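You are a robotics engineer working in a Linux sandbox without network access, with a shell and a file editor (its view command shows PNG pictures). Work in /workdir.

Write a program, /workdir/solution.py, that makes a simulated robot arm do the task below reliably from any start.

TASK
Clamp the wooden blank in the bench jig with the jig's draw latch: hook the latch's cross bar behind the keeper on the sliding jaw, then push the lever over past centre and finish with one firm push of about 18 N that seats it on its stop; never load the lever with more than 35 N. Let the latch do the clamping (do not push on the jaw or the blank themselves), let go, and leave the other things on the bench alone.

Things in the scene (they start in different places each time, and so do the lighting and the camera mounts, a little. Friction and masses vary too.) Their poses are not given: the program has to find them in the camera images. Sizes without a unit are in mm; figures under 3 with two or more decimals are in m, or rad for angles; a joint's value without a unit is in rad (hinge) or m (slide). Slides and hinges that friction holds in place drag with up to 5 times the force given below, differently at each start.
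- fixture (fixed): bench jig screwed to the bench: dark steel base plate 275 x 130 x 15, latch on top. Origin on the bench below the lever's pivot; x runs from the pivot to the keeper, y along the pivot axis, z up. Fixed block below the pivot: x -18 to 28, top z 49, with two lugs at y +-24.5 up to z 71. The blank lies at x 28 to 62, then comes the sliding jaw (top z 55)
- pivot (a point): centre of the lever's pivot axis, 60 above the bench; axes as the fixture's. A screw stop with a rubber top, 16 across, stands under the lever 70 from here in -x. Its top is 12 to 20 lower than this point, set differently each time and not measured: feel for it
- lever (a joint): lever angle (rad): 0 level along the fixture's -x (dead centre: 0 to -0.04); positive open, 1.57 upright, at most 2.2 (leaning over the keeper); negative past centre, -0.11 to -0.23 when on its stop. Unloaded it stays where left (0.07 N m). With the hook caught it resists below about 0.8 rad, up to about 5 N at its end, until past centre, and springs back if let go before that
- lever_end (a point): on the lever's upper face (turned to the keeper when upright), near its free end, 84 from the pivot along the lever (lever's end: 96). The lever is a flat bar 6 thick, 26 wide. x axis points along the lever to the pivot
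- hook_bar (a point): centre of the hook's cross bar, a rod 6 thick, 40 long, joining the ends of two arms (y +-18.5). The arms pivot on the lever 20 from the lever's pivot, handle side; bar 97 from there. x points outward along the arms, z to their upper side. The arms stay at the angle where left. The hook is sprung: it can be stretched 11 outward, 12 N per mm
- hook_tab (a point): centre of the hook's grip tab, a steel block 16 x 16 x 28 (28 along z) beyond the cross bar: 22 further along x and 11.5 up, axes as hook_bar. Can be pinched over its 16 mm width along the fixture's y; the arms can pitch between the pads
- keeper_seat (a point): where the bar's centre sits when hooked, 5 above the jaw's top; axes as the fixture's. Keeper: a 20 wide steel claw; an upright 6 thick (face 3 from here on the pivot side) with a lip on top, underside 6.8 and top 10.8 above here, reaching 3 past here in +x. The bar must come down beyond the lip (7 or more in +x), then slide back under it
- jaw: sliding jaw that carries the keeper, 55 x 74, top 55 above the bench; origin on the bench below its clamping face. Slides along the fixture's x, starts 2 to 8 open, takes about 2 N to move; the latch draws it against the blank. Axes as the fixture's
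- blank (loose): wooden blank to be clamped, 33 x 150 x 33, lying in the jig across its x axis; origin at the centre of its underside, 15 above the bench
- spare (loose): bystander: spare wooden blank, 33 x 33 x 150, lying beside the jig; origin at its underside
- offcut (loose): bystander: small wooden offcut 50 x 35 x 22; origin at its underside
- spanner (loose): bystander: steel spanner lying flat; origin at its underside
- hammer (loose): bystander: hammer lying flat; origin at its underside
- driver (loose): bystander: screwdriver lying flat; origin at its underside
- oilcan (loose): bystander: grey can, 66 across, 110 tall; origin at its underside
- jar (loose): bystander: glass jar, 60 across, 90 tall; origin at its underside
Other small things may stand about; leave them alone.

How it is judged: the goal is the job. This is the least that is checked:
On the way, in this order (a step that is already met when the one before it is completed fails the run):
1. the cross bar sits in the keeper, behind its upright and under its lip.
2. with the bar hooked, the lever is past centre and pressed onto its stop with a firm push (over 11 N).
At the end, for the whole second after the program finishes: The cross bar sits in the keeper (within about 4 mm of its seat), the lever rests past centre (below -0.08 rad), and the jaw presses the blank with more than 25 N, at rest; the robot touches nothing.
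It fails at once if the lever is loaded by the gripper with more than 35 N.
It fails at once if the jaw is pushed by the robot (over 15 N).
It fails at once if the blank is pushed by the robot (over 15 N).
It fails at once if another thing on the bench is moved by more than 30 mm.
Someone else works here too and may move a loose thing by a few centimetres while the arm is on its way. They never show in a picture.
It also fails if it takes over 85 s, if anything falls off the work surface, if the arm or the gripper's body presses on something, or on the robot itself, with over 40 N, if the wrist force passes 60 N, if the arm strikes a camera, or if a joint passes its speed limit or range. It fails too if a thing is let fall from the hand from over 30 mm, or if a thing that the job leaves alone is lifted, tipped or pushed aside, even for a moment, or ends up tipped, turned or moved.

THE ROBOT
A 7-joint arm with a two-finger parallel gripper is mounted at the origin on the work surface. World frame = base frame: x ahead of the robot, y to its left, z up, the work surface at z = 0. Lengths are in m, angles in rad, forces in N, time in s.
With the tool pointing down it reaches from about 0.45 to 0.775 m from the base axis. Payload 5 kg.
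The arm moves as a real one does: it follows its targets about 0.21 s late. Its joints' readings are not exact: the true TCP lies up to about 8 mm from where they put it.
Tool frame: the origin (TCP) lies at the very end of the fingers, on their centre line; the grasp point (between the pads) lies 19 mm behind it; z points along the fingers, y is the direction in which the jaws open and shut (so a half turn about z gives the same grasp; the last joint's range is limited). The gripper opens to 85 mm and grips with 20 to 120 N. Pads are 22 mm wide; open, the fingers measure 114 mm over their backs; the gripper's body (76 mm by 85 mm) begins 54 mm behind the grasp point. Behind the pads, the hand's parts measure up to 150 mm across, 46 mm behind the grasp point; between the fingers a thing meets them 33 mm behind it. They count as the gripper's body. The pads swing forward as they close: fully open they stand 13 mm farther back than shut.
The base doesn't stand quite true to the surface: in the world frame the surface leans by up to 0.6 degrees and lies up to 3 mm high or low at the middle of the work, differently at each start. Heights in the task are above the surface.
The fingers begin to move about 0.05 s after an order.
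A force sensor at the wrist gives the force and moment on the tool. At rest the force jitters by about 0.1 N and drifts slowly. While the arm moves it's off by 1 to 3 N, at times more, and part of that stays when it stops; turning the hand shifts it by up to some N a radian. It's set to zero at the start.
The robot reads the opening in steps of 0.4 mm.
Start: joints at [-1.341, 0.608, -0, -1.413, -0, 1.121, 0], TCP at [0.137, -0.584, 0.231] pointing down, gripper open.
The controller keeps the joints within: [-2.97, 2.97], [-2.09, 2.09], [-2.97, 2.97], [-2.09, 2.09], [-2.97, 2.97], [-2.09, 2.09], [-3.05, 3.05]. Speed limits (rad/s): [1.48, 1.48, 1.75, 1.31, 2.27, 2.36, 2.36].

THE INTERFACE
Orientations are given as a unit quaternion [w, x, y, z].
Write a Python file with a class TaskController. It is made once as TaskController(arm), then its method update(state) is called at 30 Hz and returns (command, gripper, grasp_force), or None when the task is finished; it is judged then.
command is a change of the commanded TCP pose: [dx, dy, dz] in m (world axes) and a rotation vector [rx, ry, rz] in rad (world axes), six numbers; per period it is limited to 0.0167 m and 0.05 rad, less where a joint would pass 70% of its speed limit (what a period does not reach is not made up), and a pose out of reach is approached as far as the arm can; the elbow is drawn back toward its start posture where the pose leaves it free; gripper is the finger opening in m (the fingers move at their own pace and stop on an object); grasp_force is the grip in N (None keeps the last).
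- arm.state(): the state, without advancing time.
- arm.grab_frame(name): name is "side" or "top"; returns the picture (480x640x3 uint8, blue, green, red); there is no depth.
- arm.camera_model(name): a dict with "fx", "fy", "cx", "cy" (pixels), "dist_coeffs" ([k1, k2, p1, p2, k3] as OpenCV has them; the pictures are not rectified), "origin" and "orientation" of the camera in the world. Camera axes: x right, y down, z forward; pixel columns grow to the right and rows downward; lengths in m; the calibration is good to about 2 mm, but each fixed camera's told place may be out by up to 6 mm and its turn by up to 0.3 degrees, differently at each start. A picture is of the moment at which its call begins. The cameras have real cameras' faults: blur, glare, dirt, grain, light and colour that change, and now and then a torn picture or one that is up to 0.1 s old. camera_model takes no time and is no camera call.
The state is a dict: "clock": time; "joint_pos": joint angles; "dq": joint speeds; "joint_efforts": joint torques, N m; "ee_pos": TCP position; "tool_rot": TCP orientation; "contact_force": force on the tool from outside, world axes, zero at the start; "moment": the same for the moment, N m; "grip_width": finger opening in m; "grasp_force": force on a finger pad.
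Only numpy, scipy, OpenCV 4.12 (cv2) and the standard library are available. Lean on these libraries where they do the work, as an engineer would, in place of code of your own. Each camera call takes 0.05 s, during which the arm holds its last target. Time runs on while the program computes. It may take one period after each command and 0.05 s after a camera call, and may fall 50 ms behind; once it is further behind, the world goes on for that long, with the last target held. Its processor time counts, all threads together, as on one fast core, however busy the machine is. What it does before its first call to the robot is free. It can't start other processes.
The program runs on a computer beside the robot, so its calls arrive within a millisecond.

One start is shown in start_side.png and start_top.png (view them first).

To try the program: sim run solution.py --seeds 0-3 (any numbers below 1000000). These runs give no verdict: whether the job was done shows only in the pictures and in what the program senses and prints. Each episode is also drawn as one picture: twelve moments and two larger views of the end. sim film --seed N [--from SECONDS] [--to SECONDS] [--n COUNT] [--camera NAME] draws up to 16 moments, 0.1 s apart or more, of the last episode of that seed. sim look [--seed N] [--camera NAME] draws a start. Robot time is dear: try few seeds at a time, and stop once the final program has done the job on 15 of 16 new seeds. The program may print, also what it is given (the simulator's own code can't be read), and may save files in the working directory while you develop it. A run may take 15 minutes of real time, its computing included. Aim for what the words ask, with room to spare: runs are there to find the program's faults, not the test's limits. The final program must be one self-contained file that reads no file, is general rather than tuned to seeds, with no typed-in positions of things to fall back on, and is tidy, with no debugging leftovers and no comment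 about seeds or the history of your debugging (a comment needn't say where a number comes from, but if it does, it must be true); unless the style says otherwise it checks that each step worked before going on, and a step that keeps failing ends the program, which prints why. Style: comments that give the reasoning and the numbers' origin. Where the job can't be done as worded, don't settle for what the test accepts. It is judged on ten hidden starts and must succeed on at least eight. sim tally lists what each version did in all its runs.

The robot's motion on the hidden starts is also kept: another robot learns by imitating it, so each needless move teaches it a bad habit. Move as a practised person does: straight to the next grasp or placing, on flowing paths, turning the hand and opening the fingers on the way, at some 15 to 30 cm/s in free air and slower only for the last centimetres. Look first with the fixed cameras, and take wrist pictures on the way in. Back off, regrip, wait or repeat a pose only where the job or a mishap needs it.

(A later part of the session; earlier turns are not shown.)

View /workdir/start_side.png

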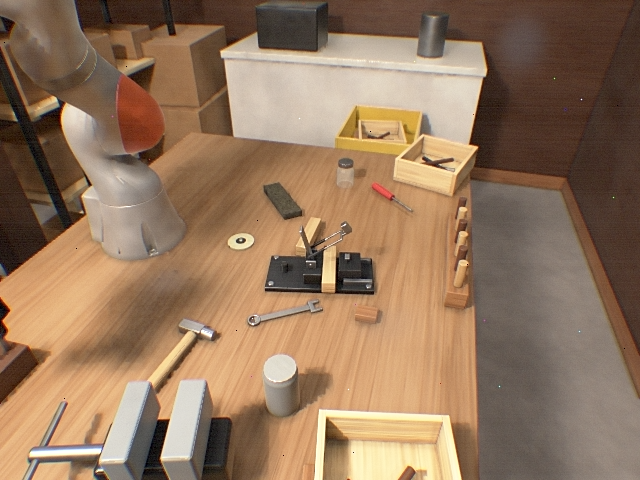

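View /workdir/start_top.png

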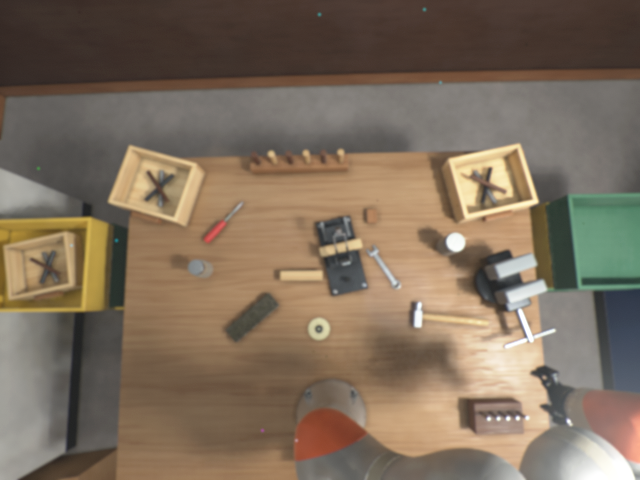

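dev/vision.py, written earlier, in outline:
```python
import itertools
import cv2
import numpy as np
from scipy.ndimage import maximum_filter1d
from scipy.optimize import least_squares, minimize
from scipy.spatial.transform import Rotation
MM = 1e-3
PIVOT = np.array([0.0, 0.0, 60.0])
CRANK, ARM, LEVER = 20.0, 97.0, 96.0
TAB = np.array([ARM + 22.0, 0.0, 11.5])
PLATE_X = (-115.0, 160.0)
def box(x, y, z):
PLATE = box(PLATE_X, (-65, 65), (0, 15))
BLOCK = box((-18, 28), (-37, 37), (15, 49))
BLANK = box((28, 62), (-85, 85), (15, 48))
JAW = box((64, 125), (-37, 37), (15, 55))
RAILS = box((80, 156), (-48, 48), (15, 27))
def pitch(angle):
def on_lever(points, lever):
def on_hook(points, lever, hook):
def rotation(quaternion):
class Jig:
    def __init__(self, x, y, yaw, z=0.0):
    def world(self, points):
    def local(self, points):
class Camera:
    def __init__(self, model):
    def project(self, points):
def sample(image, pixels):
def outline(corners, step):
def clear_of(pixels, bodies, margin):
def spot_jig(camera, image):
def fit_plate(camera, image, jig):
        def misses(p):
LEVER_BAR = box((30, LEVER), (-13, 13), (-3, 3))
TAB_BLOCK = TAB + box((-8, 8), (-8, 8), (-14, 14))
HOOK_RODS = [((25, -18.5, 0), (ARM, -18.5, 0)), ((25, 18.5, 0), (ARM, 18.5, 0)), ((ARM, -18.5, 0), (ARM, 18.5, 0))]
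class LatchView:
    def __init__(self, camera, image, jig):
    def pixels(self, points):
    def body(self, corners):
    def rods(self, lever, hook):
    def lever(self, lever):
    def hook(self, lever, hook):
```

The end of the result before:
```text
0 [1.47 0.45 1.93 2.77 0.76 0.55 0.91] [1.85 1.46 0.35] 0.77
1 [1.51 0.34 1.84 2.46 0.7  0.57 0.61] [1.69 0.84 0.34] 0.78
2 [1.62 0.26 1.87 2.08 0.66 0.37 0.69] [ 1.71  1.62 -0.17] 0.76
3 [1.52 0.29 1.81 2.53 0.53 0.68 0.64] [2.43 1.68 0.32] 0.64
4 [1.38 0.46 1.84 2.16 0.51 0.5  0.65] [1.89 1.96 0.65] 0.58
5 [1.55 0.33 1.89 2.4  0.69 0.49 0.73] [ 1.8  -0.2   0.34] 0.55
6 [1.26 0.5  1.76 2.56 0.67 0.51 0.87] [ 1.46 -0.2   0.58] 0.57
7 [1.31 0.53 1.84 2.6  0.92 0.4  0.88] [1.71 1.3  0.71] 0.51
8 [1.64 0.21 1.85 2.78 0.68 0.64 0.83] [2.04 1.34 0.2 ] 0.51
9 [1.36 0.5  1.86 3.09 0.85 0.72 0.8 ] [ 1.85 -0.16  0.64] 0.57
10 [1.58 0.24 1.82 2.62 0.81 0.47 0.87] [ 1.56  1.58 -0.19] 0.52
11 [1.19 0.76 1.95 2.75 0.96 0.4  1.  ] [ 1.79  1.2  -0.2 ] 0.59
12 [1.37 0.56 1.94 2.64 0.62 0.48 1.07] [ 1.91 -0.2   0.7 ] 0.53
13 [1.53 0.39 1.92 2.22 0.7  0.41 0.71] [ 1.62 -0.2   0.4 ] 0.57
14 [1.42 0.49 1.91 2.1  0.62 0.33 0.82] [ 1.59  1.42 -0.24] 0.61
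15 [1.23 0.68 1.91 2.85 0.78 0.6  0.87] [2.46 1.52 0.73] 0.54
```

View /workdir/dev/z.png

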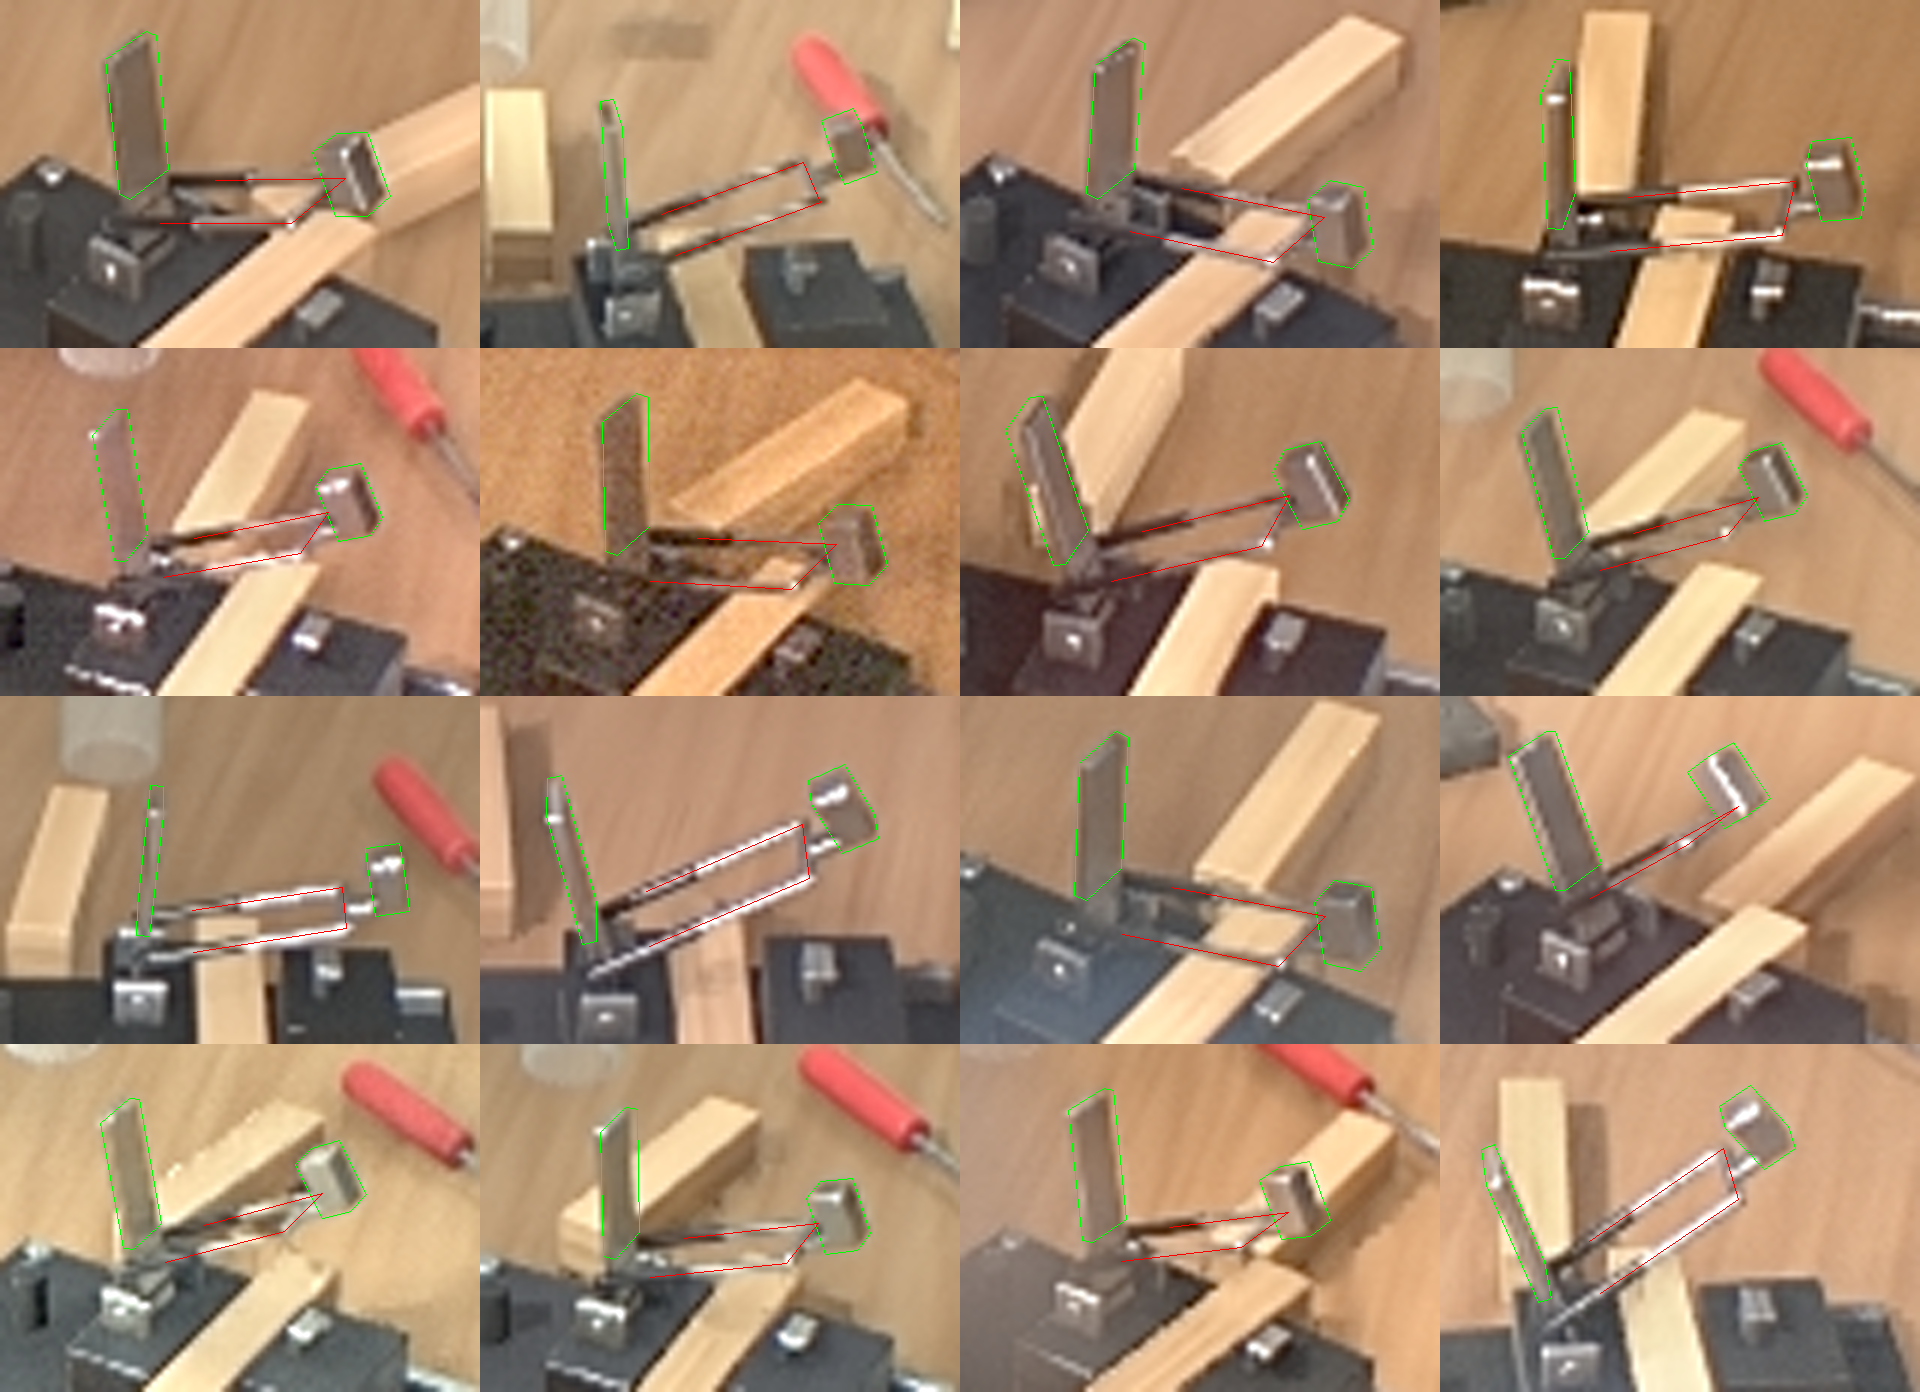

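```bash
cd /workdir/dev; cat > exp1_body.py <<'E'

import pickle,os
DT=1/30
class TaskController:
    def __init__(s,arm):
        s.arm=arm; s.st=arm.state(); s.log=[]; s.pics=[]; s.tag=''
        s.pos=np.array(s.st['ee_pos']); s.rot=rotation(s.st['tool_rot']); s.open=.085; s.force=20
        s.g=s.run()
    def update(s,st):
        s.st=st
        r=next(s.g,None)
        s.log.append((s.tag,dict(st),s.pos.copy(),s.open))
        if r is None:
            pickle.dump((s.log,s.pics,s.info),open('/workdir/data/e_%d.pkl'%int(s.C['side'].origin[0]*1e6),'wb'))
        return r
    def cmd(s,p,r=None):
        r=s.rot if r is None else r
        c=np.r_[p-s.pos,(r*s.rot.inv()).as_rotvec()]; s.pos=np.array(p);s.rot=r
        return c,s.open,s.force
    def wait(s,t):
        for _ in range(int(t/DT)): yield s.cmd(s.pos)
    def pic(s): s.pics.append((s.tag,s.arm.state(),s.arm.grab_frame('side')))
    def F(s): return (np.array(s.st['contact_force'])-s.f0)@s.j.axes
    def run(s):
        C=s.C={n:Camera(s.arm.camera_model(n)) for n in('side','top')}
        I={n:np.median([s.arm.grab_frame(n) for _ in range(3)],0).astype(np.float32) for n in C}
        _,j=spot_jig(C['top'],I['top']); jt=fit_plate(C['top'],I['top'],j)[0]; js=fit_plate(C['side'],I['side'],jt)[0]
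        a,h,_=LatchView(C['side'],I['side'],js).fit()
        j=s.j=Jig(*(js.origin+jt.origin)[:2]/2,js.yaw)
        s.info=dict(I=I,cam={n:s.arm.camera_model(n) for n in C},js=(*js.origin[:2],js.yaw),j=(*j.origin[:2],j.yaw),a=a,h=h)
        G=TAB+[0,0,3]
        tab=on_hook(TAB,a,h); tcp=tab-[0,0,5]; off=tcp-on_hook(G,a,h)
        R1=Rotation.from_matrix(j.axes@np.diag([1,-1,-1.])); R0=s.rot; p0=s.pos; p3=j.world(tcp+[0,0,50])
        s.open=.05; s.tag='fly'
        p1=p0+[.2,.12,.03]; p2=p3+[0,-.05,.08]
        for u in np.linspace(0,1,130):
            u=u**3*(10-15*u+6*u*u)
            yield s.cmd((1-u)**3*p0+3*u*(1-u)**2*p1+3*u*u*(1-u)*p2+u**3*p3,Rotation.from_rotvec(u*(R1*R0.inv()).as_rotvec())*R0)
        yield from s.wait(.7); s.pic(); s.tag='down'
        for u in np.linspace(0,1,25): yield s.cmd(j.world(tcp+[0,0,25+25*np.cos(u*np.pi)]))
        yield from s.wait(.7); s.pic(); s.f0=np.array(s.st['contact_force']); s.tag='close'
        y=0
        for k in range(75):
            s.open=max(.0,.036-k*.0004); y+=np.clip(.5*s.F()[1],-8,8)*DT
            yield s.cmd(j.world(tcp+[0,y,0]))
        s.open=0;s.force=30
        yield from s.wait(.5); s.pic(); s.tag='swing'
        for u in np.linspace(0,1,60):
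            u=u*u*(3-2*u); y+=np.clip(.15*s.F()[1],-8,8)*DT
            p=on_hook(G,a+u*(2.0-a),h+u*(-.05-h))+off
            yield s.cmd(j.world(p+[0,y,0]))
            if np.abs(s.F()).max()>35: return
        yield from s.wait(.5); s.pic(); s.tag='touch'; f1=s.F()
        for k in range(150):
            p=p+[0,0,-6*DT]
            yield s.cmd(j.world(p+[0,y,0]))
            if s.F()[2]-f1[2]>4: break
        yield from s.wait(.7); s.pic(); s.tag='slide'
        for k in range(200):
            p=p+[-6*DT,0,np.clip(.3*(s.F()[2]-f1[2]-3),-4,4)*DT]
            yield s.cmd(j.world(p+[0,y,0]))
            if k%30==29: s.pic()
            if s.F()[0]>22 or p[0]<98: break
        yield from s.wait(.5); s.pic(); s.tag='release'; s.open=.04
        yield from s.wait(.7)
        for k in range(30):
            p=p+[0,0,3]; yield s.cmd(j.world(p+[0,y,0]))
        yield from s.wait(.5); s.pic()
E
cat vision.py exp1_body.py > exp1.py; cd ..; sim run dev/exp1.py --seeds 9; ls pics data
cat > dev/plot.py <<'E'
import sys,pickle,numpy as np,cv2
sys.path.insert(0,'/workdir/dev')
from vision import *
log,pics,info=pickle.load(open(sys.argv[1],'rb'));j=Jig(*info['j']);print(info['a'],info['h'])
for k,(tag,st,p,o) in enumerate(log):
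    if tag in sys.argv[3:] and k%int(sys.argv[2])==0: print(tag,'%.2f'%st['clock'],np.round(j.local(p),1),np.round(j.local(st['ee_pos']),1),'F',np.round(st['contact_force']@j.axes,1),'M',np.round(st['moment']@j.axes,2),'%.1f %.1f %.0f'%(o*1e3,st['grip_width']*1e3,st['grasp_force']))
c=Camera(info['cam']['side']).project(j.world(np.array([60,0,120.]))).astype(int)-[48,48]
T=[cv2.resize(im[c[1]:c[1]+96,c[0]:c[0]+96],(480,480),interpolation=cv2.INTER_CUBIC) for _,_,im in pics][-12:]
T+=[T[0]*0]*(-len(T)%4)
cv2.imwrite('/workdir/dev/z.png',np.vstack([np.hstack(T[i:i+4]) for i in range(0,len(T),4)]))
E
python3 dev/plot.py data/e_*.pkl 3 down close swing touch slide release
```

View /workdir/dev/z.png

```text
seed 9: ran (23.92 s, 0.16 s of it while the program computed)
  peaks (forces smoothed over 0.04 s; joint_speed as a share of its limit): {'wrist_N': 33.67, 'joint_speed': 0.44}
seed 9 drawn, picture: /workdir/pics/film_17_9.png
1 run
data:
e_772290.pkl
g0_775146.pkl
g10_790768.pkl
g11_788831.pkl
g12_787803.pkl
g13_802705.pkl
g14_793771.pkl
g15_764828.pkl
g1_797672.pkl
g2_775168.pkl
g3_785061.pkl
g4_781582.pkl
g5_772421.pkl
g6_781800.pkl
g7_764173.pkl
g8_802428.pkl
g9_772290.pkl

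pics:
film_17_9.png
look_1.png
1.3557324218749993 0.5008276367187505
down 5.61 [ 94.6   0.  190.9] [ 94.6   0.  191.7] F [-0.6  1.   0. ] M [ 0.   -0.02 -0.01] 50.0 49.9 0
down 5.71 [ 94.6   0.  186.6] [ 94.6   0.  191.5] F [-0.4  0.4  0.3] M [ 0.01 -0.02 -0.01] 50.0 49.9 0
down 5.81 [ 94.6   0.  179.3] [ 94.6  -0.  189.8] F [-0.5  0.9  0.3] M [-0.01 -0.02 -0.01] 50.0 49.9 0
down 5.91 [ 94.6   0.  170. ] [ 94.7  -0.  185.9] F [-0.6  1.1  0.3] M [-0.01 -0.02 -0.01] 50.0 49.9 0
down 6.01 [ 94.6   0.  160.3] [ 94.7  -0.  179.7] F [ 0.3  1.  -0. ] M [-0.01 -0.01 -0.01] 50.0 49.9 0
down 6.11 [ 94.6   0.  151.5] [ 94.7   0.  171.8] F [-0.3  0.6 -0.2] M [-0.   -0.01 -0.01] 50.0 49.9 0
down 6.21 [ 94.6   0.  145.1] [ 94.7   0.  163.3] F [-0.1  1.5 -0.9] M [-0.   -0.02 -0.01] 50.0 49.9 0
down 6.31 [ 94.6   0.  142. ] [ 94.7   0.  155.4] F [-0.3  1.1 -0.1] M [-0.01 -0.02 -0.01] 50.0 49.9 0
down 6.41 [ 94.6   0.  141.8] [ 94.6   0.  149.2] F [-0.6  1.3 -1.3] M [ 0.   -0.02 -0.01] 50.0 49.9 0
down 6.51 [ 94.6   0.  141.8] [ 94.6   0.  145.4] F [ 0.7  1.3 -0.6] M [-0.   -0.02 -0.01] 50.0 49.9 0
down 6.61 [ 94.6   0.  141.8] [ 94.6   0.  143.5] F [-0.2  1.1 -0.6] M [-0.   -0.02 -0.02] 50.0 49.9 0
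down 6.71 [ 94.6   0.  141.8] [ 94.6   0.  142.6] F [-0.1  1.1 -0.4] M [-0.   -0.02  0.  ] 50.0 49.9 0
down 6.81 [ 94.6   0.  141.8] [ 94.6   0.  142.1] F [-0.5  0.9 -0. ] M [ 0.   -0.02 -0.  ] 50.0 49.9 0
down 6.91 [ 94.6   0.  141.8] [ 94.6   0.  141.9] F [-0.4  0.9 -0.3] M [-0.   -0.03 -0.  ] 50.0 49.9 0
down 7.01 [ 94.6   0.  141.8] [ 94.6   0.  141.8] F [-0.5  0.9 -0.2] M [-0.   -0.02 -0.  ] 50.0 49.9 0
close 7.16 [ 94.6  -0.  141.8] [ 94.6   0.  141.8] F [-0.4  0.9 -0.2] M [-0.   -0.01 -0.  ] 35.6 49.9 0
close 7.26 [ 94.6  -0.  141.8] [ 94.6   0.  141.8] F [-0.5  0.8 -0.2] M [-0.   -0.02 -0.  ] 34.4 39.4 0
close 7.36 [ 94.6  -0.  141.8] [ 94.6  -0.  141.8] F [-0.6  0.9 -0.2] M [-0.01 -0.03 -0.01] 33.2 34.1 0
close 7.46 [ 94.6  -0.  141.8] [ 94.6  -0.  141.8] F [-0.4  1.  -0.1] M [-0.   -0.02 -0.  ] 32.0 33.0 0
close 7.56 [ 94.6  -0.  141.8] [ 94.6   0.  141.8] F [-0.5  0.8 -0.2] M [ 0.   -0.02 -0.02] 30.8 31.9 0
close 7.66 [ 94.6  -0.  141.8] [ 94.6  -0.  141.8] F [-0.6  0.9 -0.1] M [-0.   -0.02 -0.01] 29.6 30.4 0
close 7.76 [ 94.6  -0.  141.8] [ 94.6  -0.  141.8] F [-0.4  0.9 -0.3] M [-0.   -0.02 -0.01] 28.4 29.2 0
close 7.86 [ 94.6  -0.  141.8] [ 94.6  -0.  141.8] F [-0.6  0.8 -0.3] M [-0.   -0.02 -0.  ] 27.2 28.1 0
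close 7.96 [ 94.6  -0.  141.8] [ 94.6  -0.  141.8] F [-0.   0.3  0.3] M [-0.16 -0.09 -0.  ] 26.0 27.0 0
close 8.06 [ 9.460e+01 -1.000e-01  1.418e+02] [ 94.6  -0.2 141.8] F [ 0.2 -0.9  0.3] M [-0.41 -0.15  0.01] 24.8 25.9 1
close 8.16 [ 94.6  -0.2 141.8] [ 94.7  -0.3 141.8] F [ 0.5 -2.3  0.5] M [-0.66 -0.21  0.03] 23.6 24.8 2
close 8.26 [ 94.6  -0.4 141.8] [ 94.7  -0.5 141.9] F [ 0.8 -3.5  0.9] M [-0.88 -0.25  0.04] 22.4 23.2 2
close 8.36 [ 94.6  -0.7 141.8] [ 94.7  -0.7 141.9] F [ 0.7 -4.1  0.8] M [-1.09 -0.3   0.06] 21.2 22.1 3
close 8.46 [ 94.6  -1.  141.8] [ 94.7  -0.9 141.9] F [ 1.  -5.   0.8] M [-1.27 -0.31  0.05] 20.0 21.0 3
close 8.56 [ 94.6  -1.3 141.8] [ 94.7  -1.2 141.9] F [ 1.  -5.8  1.1] M [-1.42 -0.34  0.06] 18.8 19.9 3
close 8.66 [ 94.6  -1.6 141.8] [ 94.8  -1.6 142. ] F [ 1.4 -6.2  1.1] M [-1.57 -0.36  0.06] 17.6 18.8 4
close 8.76 [ 94.6  -2.  141.8] [ 94.8  -1.9 142. ] F [ 1.3 -6.7  1.3] M [-1.7  -0.39  0.07] 16.4 17.2 4
close 8.86 [ 94.6  -2.4 141.8] [ 94.8  -2.3 142. ] F [ 2.  -7.7  1.4] M [-1.85 -0.43  0.1 ] 15.2 16.1 6
close 8.96 [ 94.6  -2.8 141.8] [ 94.8  -2.7 142. ] F [ 1.7 -7.2  1.6] M [-1.85 -0.42  0.18] 14.0 15.8 20
close 9.06 [ 94.6  -3.2 141.8] [ 94.8  -3.  142. ] F [ 1.6 -6.2  1.6] M [-1.61 -0.43  0.14] 12.8 15.8 19
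close 9.16 [ 94.6  -3.5 141.8] [ 94.8  -3.3 142. ] F [ 2.  -5.2  2. ] M [-1.38 -0.43  0.11] 11.6 15.8 19
close 9.26 [ 94.6  -3.8 141.8] [ 94.8  -3.6 142. ] F [ 1.9 -4.5  2. ] M [-1.16 -0.44  0.07] 10.4 15.8 19
close 9.36 [ 94.6  -4.1 141.8] [ 94.8  -3.9 142. ] F [ 2.  -3.4  1.8] M [-0.95 -0.44  0.04] 9.2 15.8 19
close 9.46 [ 94.6  -4.3 141.8] [ 94.8  -4.1 142. ] F [ 1.8 -2.7  2.1] M [-0.77 -0.45  0.01] 8.0 15.8 19
close 9.56 [ 94.6  -4.4 141.8] [ 94.8  -4.3 142. ] F [ 2.  -2.3  2.3] M [-0.61 -0.45 -0.01] 6.8 15.8 19
close 9.66 [ 94.6  -4.5 141.8] [ 94.9  -4.4 142. ] F [ 2.  -1.8  2.6] M [-0.51 -0.42  0.  ] 0.0 15.4 37
close 9.76 [ 94.6  -4.5 141.8] [ 94.9  -4.5 142. ] F [ 2.1 -1.2  2.8] M [-0.39 -0.44 -0.03] 0.0 15.4 37
close 9.86 [ 94.6  -4.5 141.8] [ 94.9  -4.6 142. ] F [ 2.2 -1.1  2.8] M [-0.33 -0.44 -0.04] 0.0 15.4 36
close 9.96 [ 94.6  -4.5 141.8] [ 94.9  -4.6 142. ] F [ 2.1 -0.8  2.7] M [-0.3  -0.44 -0.04] 0.0 15.4 36
close 10.06 [ 94.6  -4.5 141.8] [ 94.9  -4.6 142. ] F [ 2.  -0.8  2.7] M [-0.29 -0.43 -0.04] 0.0 15.4 36
swing 10.21 [ 94.6  -4.5 141.7] [ 94.9  -4.6 142. ] F [ 2.  -0.7  2.9] M [-0.28 -0.44 -0.04] 0.0 15.4 36
swing 10.31 [ 95.3  -4.5 141.1] [ 94.9  -4.6 142. ] F [ 1.9 -0.8  2.7] M [-0.28 -0.39 -0.05] 0.0 15.4 36
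swing 10.41 [ 96.6  -4.5 139.8] [ 95.1  -4.6 141.7] F [ 1.4 -0.8  3. ] M [-0.26 -0.19 -0.06] 0.0 15.4 36
swing 10.51 [ 98.4  -4.5 137.8] [ 95.6  -4.7 141.1] F [-0.7 -0.5  3.8] M [-0.31  0.25 -0.04] 0.0 15.4 37
swing 10.61 [100.7  -4.6 135.2] [ 96.6  -4.8 139.9] F [-2.1 -1.6  3.9] M [-0.62  0.78  0.07] 0.0 15.4 37
swing 10.71 [103.4  -4.6 132.1] [ 98.   -4.9 138. ] F [-3.7 -2.7  2.6] M [-0.86  1.12  0.17] 0.0 15.4 36
swing 10.81 [106.2  -4.7 128.5] [ 99.9  -5.  135.6] F [-5.1 -2.4  1.8] M [-0.9   1.46  0.2 ] 0.0 15.4 36
swing 10.91 [109.2  -4.7 124.4] [102.2  -5.  132.6] F [-6.9 -3.4  0.9] M [-0.89  1.85  0.21] 0.0 15.4 36
swing 11.01 [112.1  -4.8 120.1] [104.7  -5.  129.1] F [-8.1 -2.4 -0. ] M [-0.86  2.02  0.21] 0.0 15.4 36
swing 11.11 [115.   -4.8 115.4] [107.5  -5.1 125.3] F [-7.9 -1.7  1.5] M [-0.83  2.01  0.21] 0.0 15.4 36
swing 11.21 [117.6  -4.9 110.6] [110.4  -5.1 121.1] F [-7.8 -2.4  0.5] M [-0.8   2.02  0.2 ] 0.0 15.4 36
swing 11.31 [120.1  -4.9 105.7] [113.2  -5.2 116.6] F [-8.  -2.3  1.2] M [-0.77  1.99  0.2 ] 0.0 15.4 36
swing 11.41 [122.3  -5.  100.8] [115.9  -5.2 112. ] F [-7.4 -2.2  1.5] M [-0.74  1.96  0.2 ] 0.0 15.4 36
swing 11.51 [124.2  -5.   96.1] [118.4  -5.2 107.2] F [-7.6 -2.6  2.2] M [-0.71  1.93  0.2 ] 0.0 15.4 36
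swing 11.61 [125.7  -5.1  91.8] [120.6  -5.3 102.5] F [-8.3 -2.5  2.3] M [-0.68  1.91  0.19] 0.0 15.4 36
swing 11.71 [127.   -5.1  87.9] [122.6  -5.3  97.9] F [-7.7 -1.6  1.8] M [-0.65  1.87  0.19] 0.0 15.4 36
swing 11.81 [128.   -5.2  84.5] [124.3  -5.3  93.5] F [-7.  -1.1  2.6] M [-0.63  1.84  0.18] 0.0 15.4 36
swing 11.91 [128.7  -5.2  81.9] [125.7  -5.4  89.6] F [-7.1 -1.6  3.3] M [-0.6   1.8   0.19] 0.0 15.4 36
swing 12.01 [129.1  -5.2  80. ] [126.8  -5.4  86.1] F [-6.5 -1.8  3.6] M [-0.59  1.76  0.18] 0.0 15.4 36
swing 12.11 [129.3  -5.3  79.1] [127.6  -5.4  83.4] F [-6.7 -0.6  2.8] M [-0.57  1.74  0.18] 0.0 15.4 36
swing 12.21 [129.3  -5.3  79.1] [128.2  -5.4  81.4] F [-6.8 -1.5  3.2] M [-0.56  1.72  0.18] 0.0 15.4 36
swing 12.31 [129.3  -5.3  79.1] [128.5  -5.5  80.2] F [-6.5 -1.1  3.5] M [-0.54  1.75  0.18] 0.0 15.4 36
swing 12.41 [129.3  -5.3  79.1] [128.6  -5.5  79.6] F [-6.8 -0.8  3.5] M [-0.52  1.78  0.17] 0.0 15.4 36
swing 12.51 [129.3  -5.3  79.1] [128.7  -5.5  79.3] F [-6.8 -1.1  3.4] M [-0.52  1.79  0.17] 0.0 15.4 36
swing 12.61 [129.3  -5.3  79.1] [128.7  -5.5  79.1] F [-6.8 -1.   3.3] M [-0.53  1.8   0.17] 0.0 15.4 36
touch 12.76 [129.3  -5.3  78.7] [128.8  -5.5  79.1] F [-7.  -1.1  3.7] M [-0.51  1.82  0.17] 0.0 15.4 36
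touch 12.86 [129.3  -5.3  78.1] [128.8  -5.5  78.9] F [-6.6 -1.2  4.1] M [-0.52  1.81  0.17] 0.0 15.4 36
touch 12.96 [129.3  -5.3  77.5] [128.8  -5.5  78.6] F [-6.1 -1.   4.4] M [-0.51  1.72  0.17] 0.0 15.4 36
touch 13.06 [129.3  -5.3  76.9] [128.9  -5.5  78.2] F [-5.8 -1.1  3.9] M [-0.52  1.62  0.17] 0.0 15.4 36
touch 13.16 [129.3  -5.3  76.3] [128.9  -5.5  77.6] F [-5.9 -1.2  4. ] M [-0.53  1.58  0.18] 0.0 15.4 36
touch 13.26 [129.3  -5.3  75.7] [128.9  -5.5  77.1] F [-5.5 -1.6  3.9] M [-0.54  1.52  0.19] 0.0 15.4 36
touch 13.36 [129.3  -5.3  75.1] [128.9  -5.5  76.5] F [-5.4 -1.3  3.8] M [-0.53  1.48  0.19] 0.0 15.4 37
touch 13.46 [129.3  -5.3  74.5] [128.9  -5.5  75.9] F [-5.4 -1.   3.9] M [-0.54  1.44  0.2 ] 0.0 15.4 37
touch 13.56 [129.3  -5.3  73.9] [129.   -5.5  75.3] F [-4.9 -1.1  3.8] M [-0.54  1.4   0.19] 0.0 15.4 37
touch 13.66 [129.3  -5.3  73.3] [129.   -5.5  74.7] F [-4.7 -1.1  3.7] M [-0.55  1.38  0.2 ] 0.0 15.4 37
touch 13.76 [129.3  -5.3  72.7] [129.   -5.5  74.1] F [-4.5 -1.   3.8] M [-0.55  1.35  0.2 ] 0.0 15.4 37
touch 13.86 [129.3  -5.3  72.1] [129.   -5.5  73.6] F [-4.6 -1.2  4.1] M [-0.55  1.32  0.19] 0.0 15.4 37
touch 13.96 [129.3  -5.3  71.5] [129.   -5.5  73. ] F [-4.2 -1.4  4. ] M [-0.54  1.3   0.19] 0.0 15.4 37
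touch 14.06 [129.3  -5.3  70.9] [129.   -5.5  72.4] F [-4.2 -1.3  4.1] M [-0.55  1.26  0.2 ] 0.0 15.4 37
touch 14.16 [129.3  -5.3  70.3] [129.   -5.5  71.8] F [-4.  -1.2  4. ] M [-0.55  1.25  0.2 ] 0.0 15.4 37
touch 14.26 [129.3  -5.3  69.7] [129.   -5.5  71.2] F [-4.1 -1.1  3.8] M [-0.55  1.23  0.2 ] 0.0 15.4 37
touch 14.36 [129.3  -5.3  69.1] [129.   -5.5  70.6] F [-3.3 -1.3  3.9] M [-0.55  1.21  0.19] 0.0 15.4 37
touch 14.46 [129.3  -5.3  68.5] [129.1  -5.5  70. ] F [-3.7 -1.3  4.1] M [-0.55  1.21  0.19] 0.0 15.4 37
touch 14.56 [129.3  -5.3  67.9] [129.1  -5.5  69.4] F [-3.4 -1.2  4.1] M [-0.55  1.2   0.2 ] 0.0 15.4 37
touch 14.66 [129.3  -5.3  67.3] [129.1  -5.5  68.8] F [-3.9 -1.4  4.2] M [-0.55  1.21  0.2 ] 0.0 15.4 37
touch 14.76 [129.3  -5.3  66.7] [129.1  -5.5  68.2] F [-3.8 -1.3  4.3] M [-0.55  1.22  0.2 ] 0.0 15.4 37
touch 14.86 [129.3  -5.3  66.1] [129.1  -5.5  67.6] F [-4.2 -1.3  4.8] M [-0.56  1.24  0.2 ] 0.0 15.4 37
touch 14.96 [129.3  -5.3  65.5] [129.   -5.5  67. ] F [-3.8 -1.2  4.3] M [-0.56  1.25  0.2 ] 0.0 15.4 37
touch 15.06 [129.3  -5.3  64.9] [129.   -5.5  66.4] F [-3.9 -0.6  4.4] M [-0.57  1.27  0.2 ] 0.0 15.4 37
touch 15.16 [129.3  -5.3  64.3] [129.   -5.5  65.8] F [-4.  -1.3  4.4] M [-0.57  1.25  0.2 ] 0.0 15.4 37
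touch 15.26 [129.3  -5.3  63.7] [129.   -5.5  65.2] F [-4.3 -1.2  4.3] M [-0.56  1.27  0.2 ] 0.0 15.4 37
touch 15.36 [129.3  -5.3  63.1] [129.   -5.5  64.6] F [-4.1 -1.1  4.2] M [-0.57  1.29  0.21] 0.0 15.4 37
touch 15.46 [129.3  -5.3  62.5] [129.   -5.5  64. ] F [-4.4 -1.2  4. ] M [-0.56  1.31  0.19] 0.0 15.4 37
touch 15.56 [129.3  -5.3  61.9] [129.   -5.5  63.4] F [-4.5 -1.1  6. ] M [-0.56  1.31  0.19] 0.0 15.4 37
touch 15.66 [129.3  -5.3  61.9] [129.2  -5.5  63.1] F [-6.3 -0.4 16.7] M [-0.4   1.89  0.17] 0.0 15.4 38
touch 15.76 [129.3  -5.3  61.9] [129.3  -5.6  63. ] F [-7.9 -0.5 22. ] M [-0.32  2.18  0.16] 0.0 15.4 39
touch 15.86 [129.3  -5.3  61.9] [129.3  -5.6  63. ] F [-8.6  0.1 24.8] M [-0.26  2.39  0.16] 0.0 15.4 39
touch 15.96 [129.3  -5.3  61.9] [129.3  -5.6  63. ] F [-7.9  0.  25.6] M [-0.27  2.3   0.16] 0.0 15.4 40
touch 16.06 [129.3  -5.3  61.9] [129.3  -5.6  63. ] F [-9.2  0.3 26.5] M [-0.23  2.44  0.16] 0.0 15.4 40
touch 16.16 [129.3  -5.3  61.9] [129.3  -5.6  62.9] F [-9.2  0.3 26.9] M [-0.23  2.48  0.15] 0.0 15.4 40
touch 16.26 [129.3  -5.3  61.9] [129.3  -5.6  62.9] F [-9.2  0.3 26.8] M [-0.21  2.49  0.16] 0.0 15.4 40
slide 16.41 [128.7  -5.3  62.3] [129.3  -5.6  62.9] F [-8.8  0.3 26.4] M [-0.23  2.38  0.16] 0.0 15.4 40
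slide 16.51 [128.1  -5.3  62.7] [129.3  -5.6  63. ] F [-5.1 -0.1 21.9] M [-0.35  1.64  0.16] 0.0 15.4 39
slide 16.61 [127.5  -5.3  63. ] [129.   -5.7  63.1] F [-2.3 -1.3 15.7] M [-0.6   1.03  0.16] 0.0 15.4 38
slide 16.71 [126.9  -5.3  63.2] [128.6  -5.7  63.2] F [ 1.5 -1.8  9.2] M [-0.65  0.21  0.19] 0.0 15.4 37
slide 16.81 [126.3  -5.3  63.1] [128.3  -5.6  63.3] F [ 7.5 -1.5  3.5] M [-0.59 -1.07  0.21] 0.0 15.4 37
slide 16.91 [125.7  -5.3  63. ] [128.1  -5.5  63.5] F [12.1 -1.6  3.4] M [-0.6  -2.06  0.22] 0.0 15.4 37
slide 17.01 [125.1  -5.3  62.9] [127.7  -5.5  63.7] F [12.3 -1.9  3.5] M [-0.61 -2.07  0.22] 0.0 15.4 37
slide 17.11 [124.5  -5.3  62.8] [127.1  -5.5  63.6] F [12.2 -1.8  4. ] M [-0.61 -2.    0.22] 0.0 15.4 37
slide 17.21 [123.9  -5.3  62.8] [126.5  -5.5  63.6] F [12.2 -1.5  5.4] M [-0.6  -2.01  0.21] 0.0 15.4 37
slide 17.31 [123.3  -5.3  62.8] [126.   -5.5  63.6] F [12.8 -1.6  6.8] M [-0.58 -2.14  0.2 ] 0.0 15.4 37
slide 17.46 [122.7  -5.3  62.8] [125.3  -5.5  63.7] F [13.2 -1.4  9.6] M [-0.56 -2.23  0.19] 0.0 15.4 37
slide 17.56 [122.1  -5.3  62.9] [124.8  -5.5  63.8] F [13.5 -1.6  9.5] M [-0.56 -2.24  0.19] 0.0 15.4 37
slide 17.66 [121.5  -5.3  63. ] [124.3  -5.5  63.8] F [13.1 -1.4  9.6] M [-0.57 -2.21  0.21] 0.0 15.4 37
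slide 17.76 [120.9  -5.3  63.1] [123.7  -5.5  63.8] F [13.1 -1.6  9.5] M [-0.57 -2.18  0.21] 0.0 15.4 37
slide 17.86 [120.3  -5.3  63.1] [123.1  -5.5  63.9] F [12.7 -1.5  9. ] M [-0.58 -2.17  0.2 ] 0.0 15.4 37
slide 17.96 [119.7  -5.3  63.2] [122.5  -5.5  64. ] F [12.8 -1.3  9. ] M [-0.57 -2.18  0.2 ] 0.0 15.4 37
slide 18.06 [119.1  -5.3  63.3] [121.9  -5.5  64. ] F [12.5 -1.4  8.5] M [-0.59 -2.2   0.21] 0.0 15.4 37
slide 18.16 [118.5  -5.3  63.3] [121.3  -5.5  64.1] F [12.1 -1.2  8.2] M [-0.6  -2.22  0.22] 0.0 15.4 37
slide 18.26 [117.9  -5.3  63.4] [120.7  -5.5  64.1] F [11.5 -1.6  8.2] M [-0.6  -2.09  0.22] 0.0 15.4 37
slide 18.36 [117.3  -5.3  63.4] [120.   -5.5  64.1] F [11.3 -1.4  7.1] M [-0.61 -2.1   0.22] 0.0 15.4 37
slide 18.51 [116.7  -5.3  63.4] [119.1  -5.5  64.1] F [11.1 -1.4  6. ] M [-0.64 -2.16  0.22] 0.0 15.4 37
slide 18.61 [116.1  -5.3  63.4] [118.6  -5.5  64.1] F [11.5 -1.5  5.6] M [-0.63 -2.21  0.24] 0.0 15.4 37
slide 18.71 [115.5  -5.3  63.3] [118.1  -5.5  64.1] F [11.7 -1.7  5.5] M [-0.65 -2.29  0.23] 0.0 15.4 37
slide 18.81 [114.9  -5.3  63.3] [117.6  -5.5  64.1] F [12.9 -1.6  5.3] M [-0.65 -2.57  0.22] 0.0 15.4 37
slide 18.91 [114.3  -5.3  63.2] [117.1  -5.5  64.1] F [13.2 -1.4  5.2] M [-0.63 -2.67  0.24] 0.0 15.4 37
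slide 19.01 [113.7  -5.3  63.2] [116.5  -5.5  64.1] F [13.1 -1.5  5.4] M [-0.63 -2.78  0.24] 0.0 15.4 37
slide 19.11 [113.1  -5.3  63.2] [116.   -5.5  64. ] F [13.7 -1.6  5.4] M [-0.61 -2.92  0.24] 0.0 15.4 37
slide 19.21 [112.5  -5.3  63.1] [115.5  -5.6  64. ] F [13.8 -1.7  5.5] M [-0.62 -3.05  0.23] 0.0 15.4 37
slide 19.31 [111.9  -5.3  63.1] [114.9  -5.6  64. ] F [14.9 -1.9  5.7] M [-0.62 -3.22  0.25] 0.0 15.4 37
slide 19.41 [111.3  -5.3  63. ] [114.4  -5.6  64. ] F [15.2 -1.9  5.1] M [-0.62 -3.41  0.25] 0.0 15.4 37
slide 19.56 [110.7  -5.3  63. ] [113.6  -5.6  64. ] F [15.9 -2.   5. ] M [-0.61 -3.68  0.25] 0.0 15.4 37
slide 19.66 [110.1  -5.3  62.9] [113.2  -5.6  63.9] F [16.6 -1.9  5.1] M [-0.61 -3.88  0.26] 0.0 15.4 37
slide 19.76 [109.5  -5.3  62.9] [112.7  -5.6  63.9] F [17.2 -1.9  5.2] M [-0.61 -4.03  0.25] 0.0 15.4 37
slide 19.86 [109.3  -5.3  62.9] [112.6  -5.6  64. ] F [24.2 -1.8  1.8] M [-0.66 -5.43  0.25] 0.0 15.4 36
slide 19.96 [109.3  -5.3  62.9] [112.5  -5.6  64. ] F [28.3 -2.4 -0.6] M [-0.72 -6.33  0.24] 0.0 15.4 36
slide 20.06 [109.3  -5.3  62.9] [112.4  -5.6  64. ] F [31.  -2.6 -1.8] M [-0.75 -6.81  0.24] 0.0 15.4 36
slide 20.16 [109.3  -5.3  62.9] [112.4  -5.5  64. ] F [32.  -2.7 -2.3] M [-0.77 -7.06  0.23] 0.0 15.4 36
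slide 20.26 [109.3  -5.3  62.9] [112.4  -5.5  64. ] F [32.7 -2.8 -2.6] M [-0.78 -7.17  0.24] 0.0 15.4 36
release 20.41 [109.3  -5.3  62.9] [112.4  -5.5  64. ] F [33.2 -2.7 -2.5] M [-0.79 -7.23  0.24] 40.0 15.4 36
release 20.51 [109.3  -5.3  62.9] [109.6  -5.2  63. ] F [-0.7  0.3 -0.5] M [-0.    0.02 -0.  ] 40.0 26.2 0
release 20.61 [109.3  -5.3  62.9] [109.3  -5.3  62.9] F [-0.3  0.6 -0. ] M [-0.   -0.02 -0.  ] 40.0 39.4 0
release 20.71 [109.3  -5.3  62.9] [109.3  -5.3  62.9] F [-0.5  0.7 -0.1] M [ 0.   -0.02  0.01] 40.0 40.1 0
release 20.81 [109.3  -5.3  62.9] [109.3  -5.3  62.9] F [-0.5  0.6 -0.2] M [-0.01 -0.02  0.  ] 40.0 40.1 0
release 20.91 [109.3  -5.3  62.9] [109.3  -5.3  62.9] F [-0.5  0.8  0.1] M [-0.01 -0.01  0.  ] 40.0 40.1 0
release 21.01 [109.3  -5.3  62.9] [109.3  -5.3  62.9] F [-0.4  0.6 -0.2] M [ 0.   -0.01  0.  ] 40.0 40.1 0
release 21.11 [109.3  -5.3  68.9] [109.3  -5.3  62.9] F [-0.5  0.6 -0.5] M [-0.01 -0.02 -0.  ] 40.0 40.1 0
release 21.21 [109.3  -5.3  77.9] [109.2  -5.2  64.6] F [-0.3  0.7 -1.7] M [-0.   -0.02 -0.01] 40.0 40.1 0
release 21.31 [109.3  -5.3  86.9] [109.3  -5.2  69.5] F [-0.7  0.3 -1.2] M [-0.   -0.02 -0.01] 40.0 40.1 0
release 21.41 [109.3  -5.3  95.9] [109.3  -5.3  76.4] F [-0.5  0.8 -0.4] M [-0.   -0.02 -0.01] 40.0 40.1 0
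release 21.51 [109.3  -5.3 104.9] [109.4  -5.3  84.5] F [-1.4  0.9 -1. ] M [-0.   -0.02 -0.  ] 40.0 40.1 0
release 21.61 [109.3  -5.3 113.9] [109.4  -5.3  93. ] F [-0.8  1.2 -0.9] M [-0.01 -0.01 -0.  ] 40.0 40.1 0
release 21.71 [109.3  -5.3 122.9] [109.4  -5.3 101.8] F [-0.6  0.7 -0.3] M [-0.   -0.02 -0.01] 40.0 40.1 0
release 21.81 [109.3  -5.3 131.9] [109.4  -5.3 110.7] F [-0.6  1.4  0.9] M [-0.   -0.02 -0.01] 40.0 40.1 0
release 21.91 [109.3  -5.3 140.9] [109.4  -5.3 119.6] F [-0.3  1.2  0. ] M [-0.   -0.02 -0.  ] 40.0 40.1 0
release 22.01 [109.3  -5.3 149.9] [109.4  -5.3 128.6] F [-0.4  1.   1.1] M [-0.   -0.01 -0.01] 40.0 40.1 0
release 22.11 [109.3  -5.3 152.9] [109.5  -5.3 137.6] F [-0.1  0.7  0.1] M [ 0.   -0.02 -0.  ] 40.0 40.1 0
release 22.21 [109.3  -5.3 152.9] [109.5  -5.3 144.9] F [-1.1  0.8  1. ] M [-0.01 -0.02 -0.01] 40.0 40.1 0
release 22.31 [109.3  -5.3 152.9] [109.5  -5.3 149. ] F [-0.7  1.1  0. ] M [-0.01 -0.02 -0.  ] 40.0 40.1 0
release 22.41 [109.3  -5.3 152.9] [109.4  -5.3 151. ] F [-0.4  1.3  0.1] M [-0.   -0.02 -0.01] 40.0 40.1 0
release 22.51 [109.3  -5.3 152.9] [109.4  -5.3 152. ] F [-0.3  1.  -0.4] M [-0.01 -0.02 -0.01] 40.0 40.1 0
```

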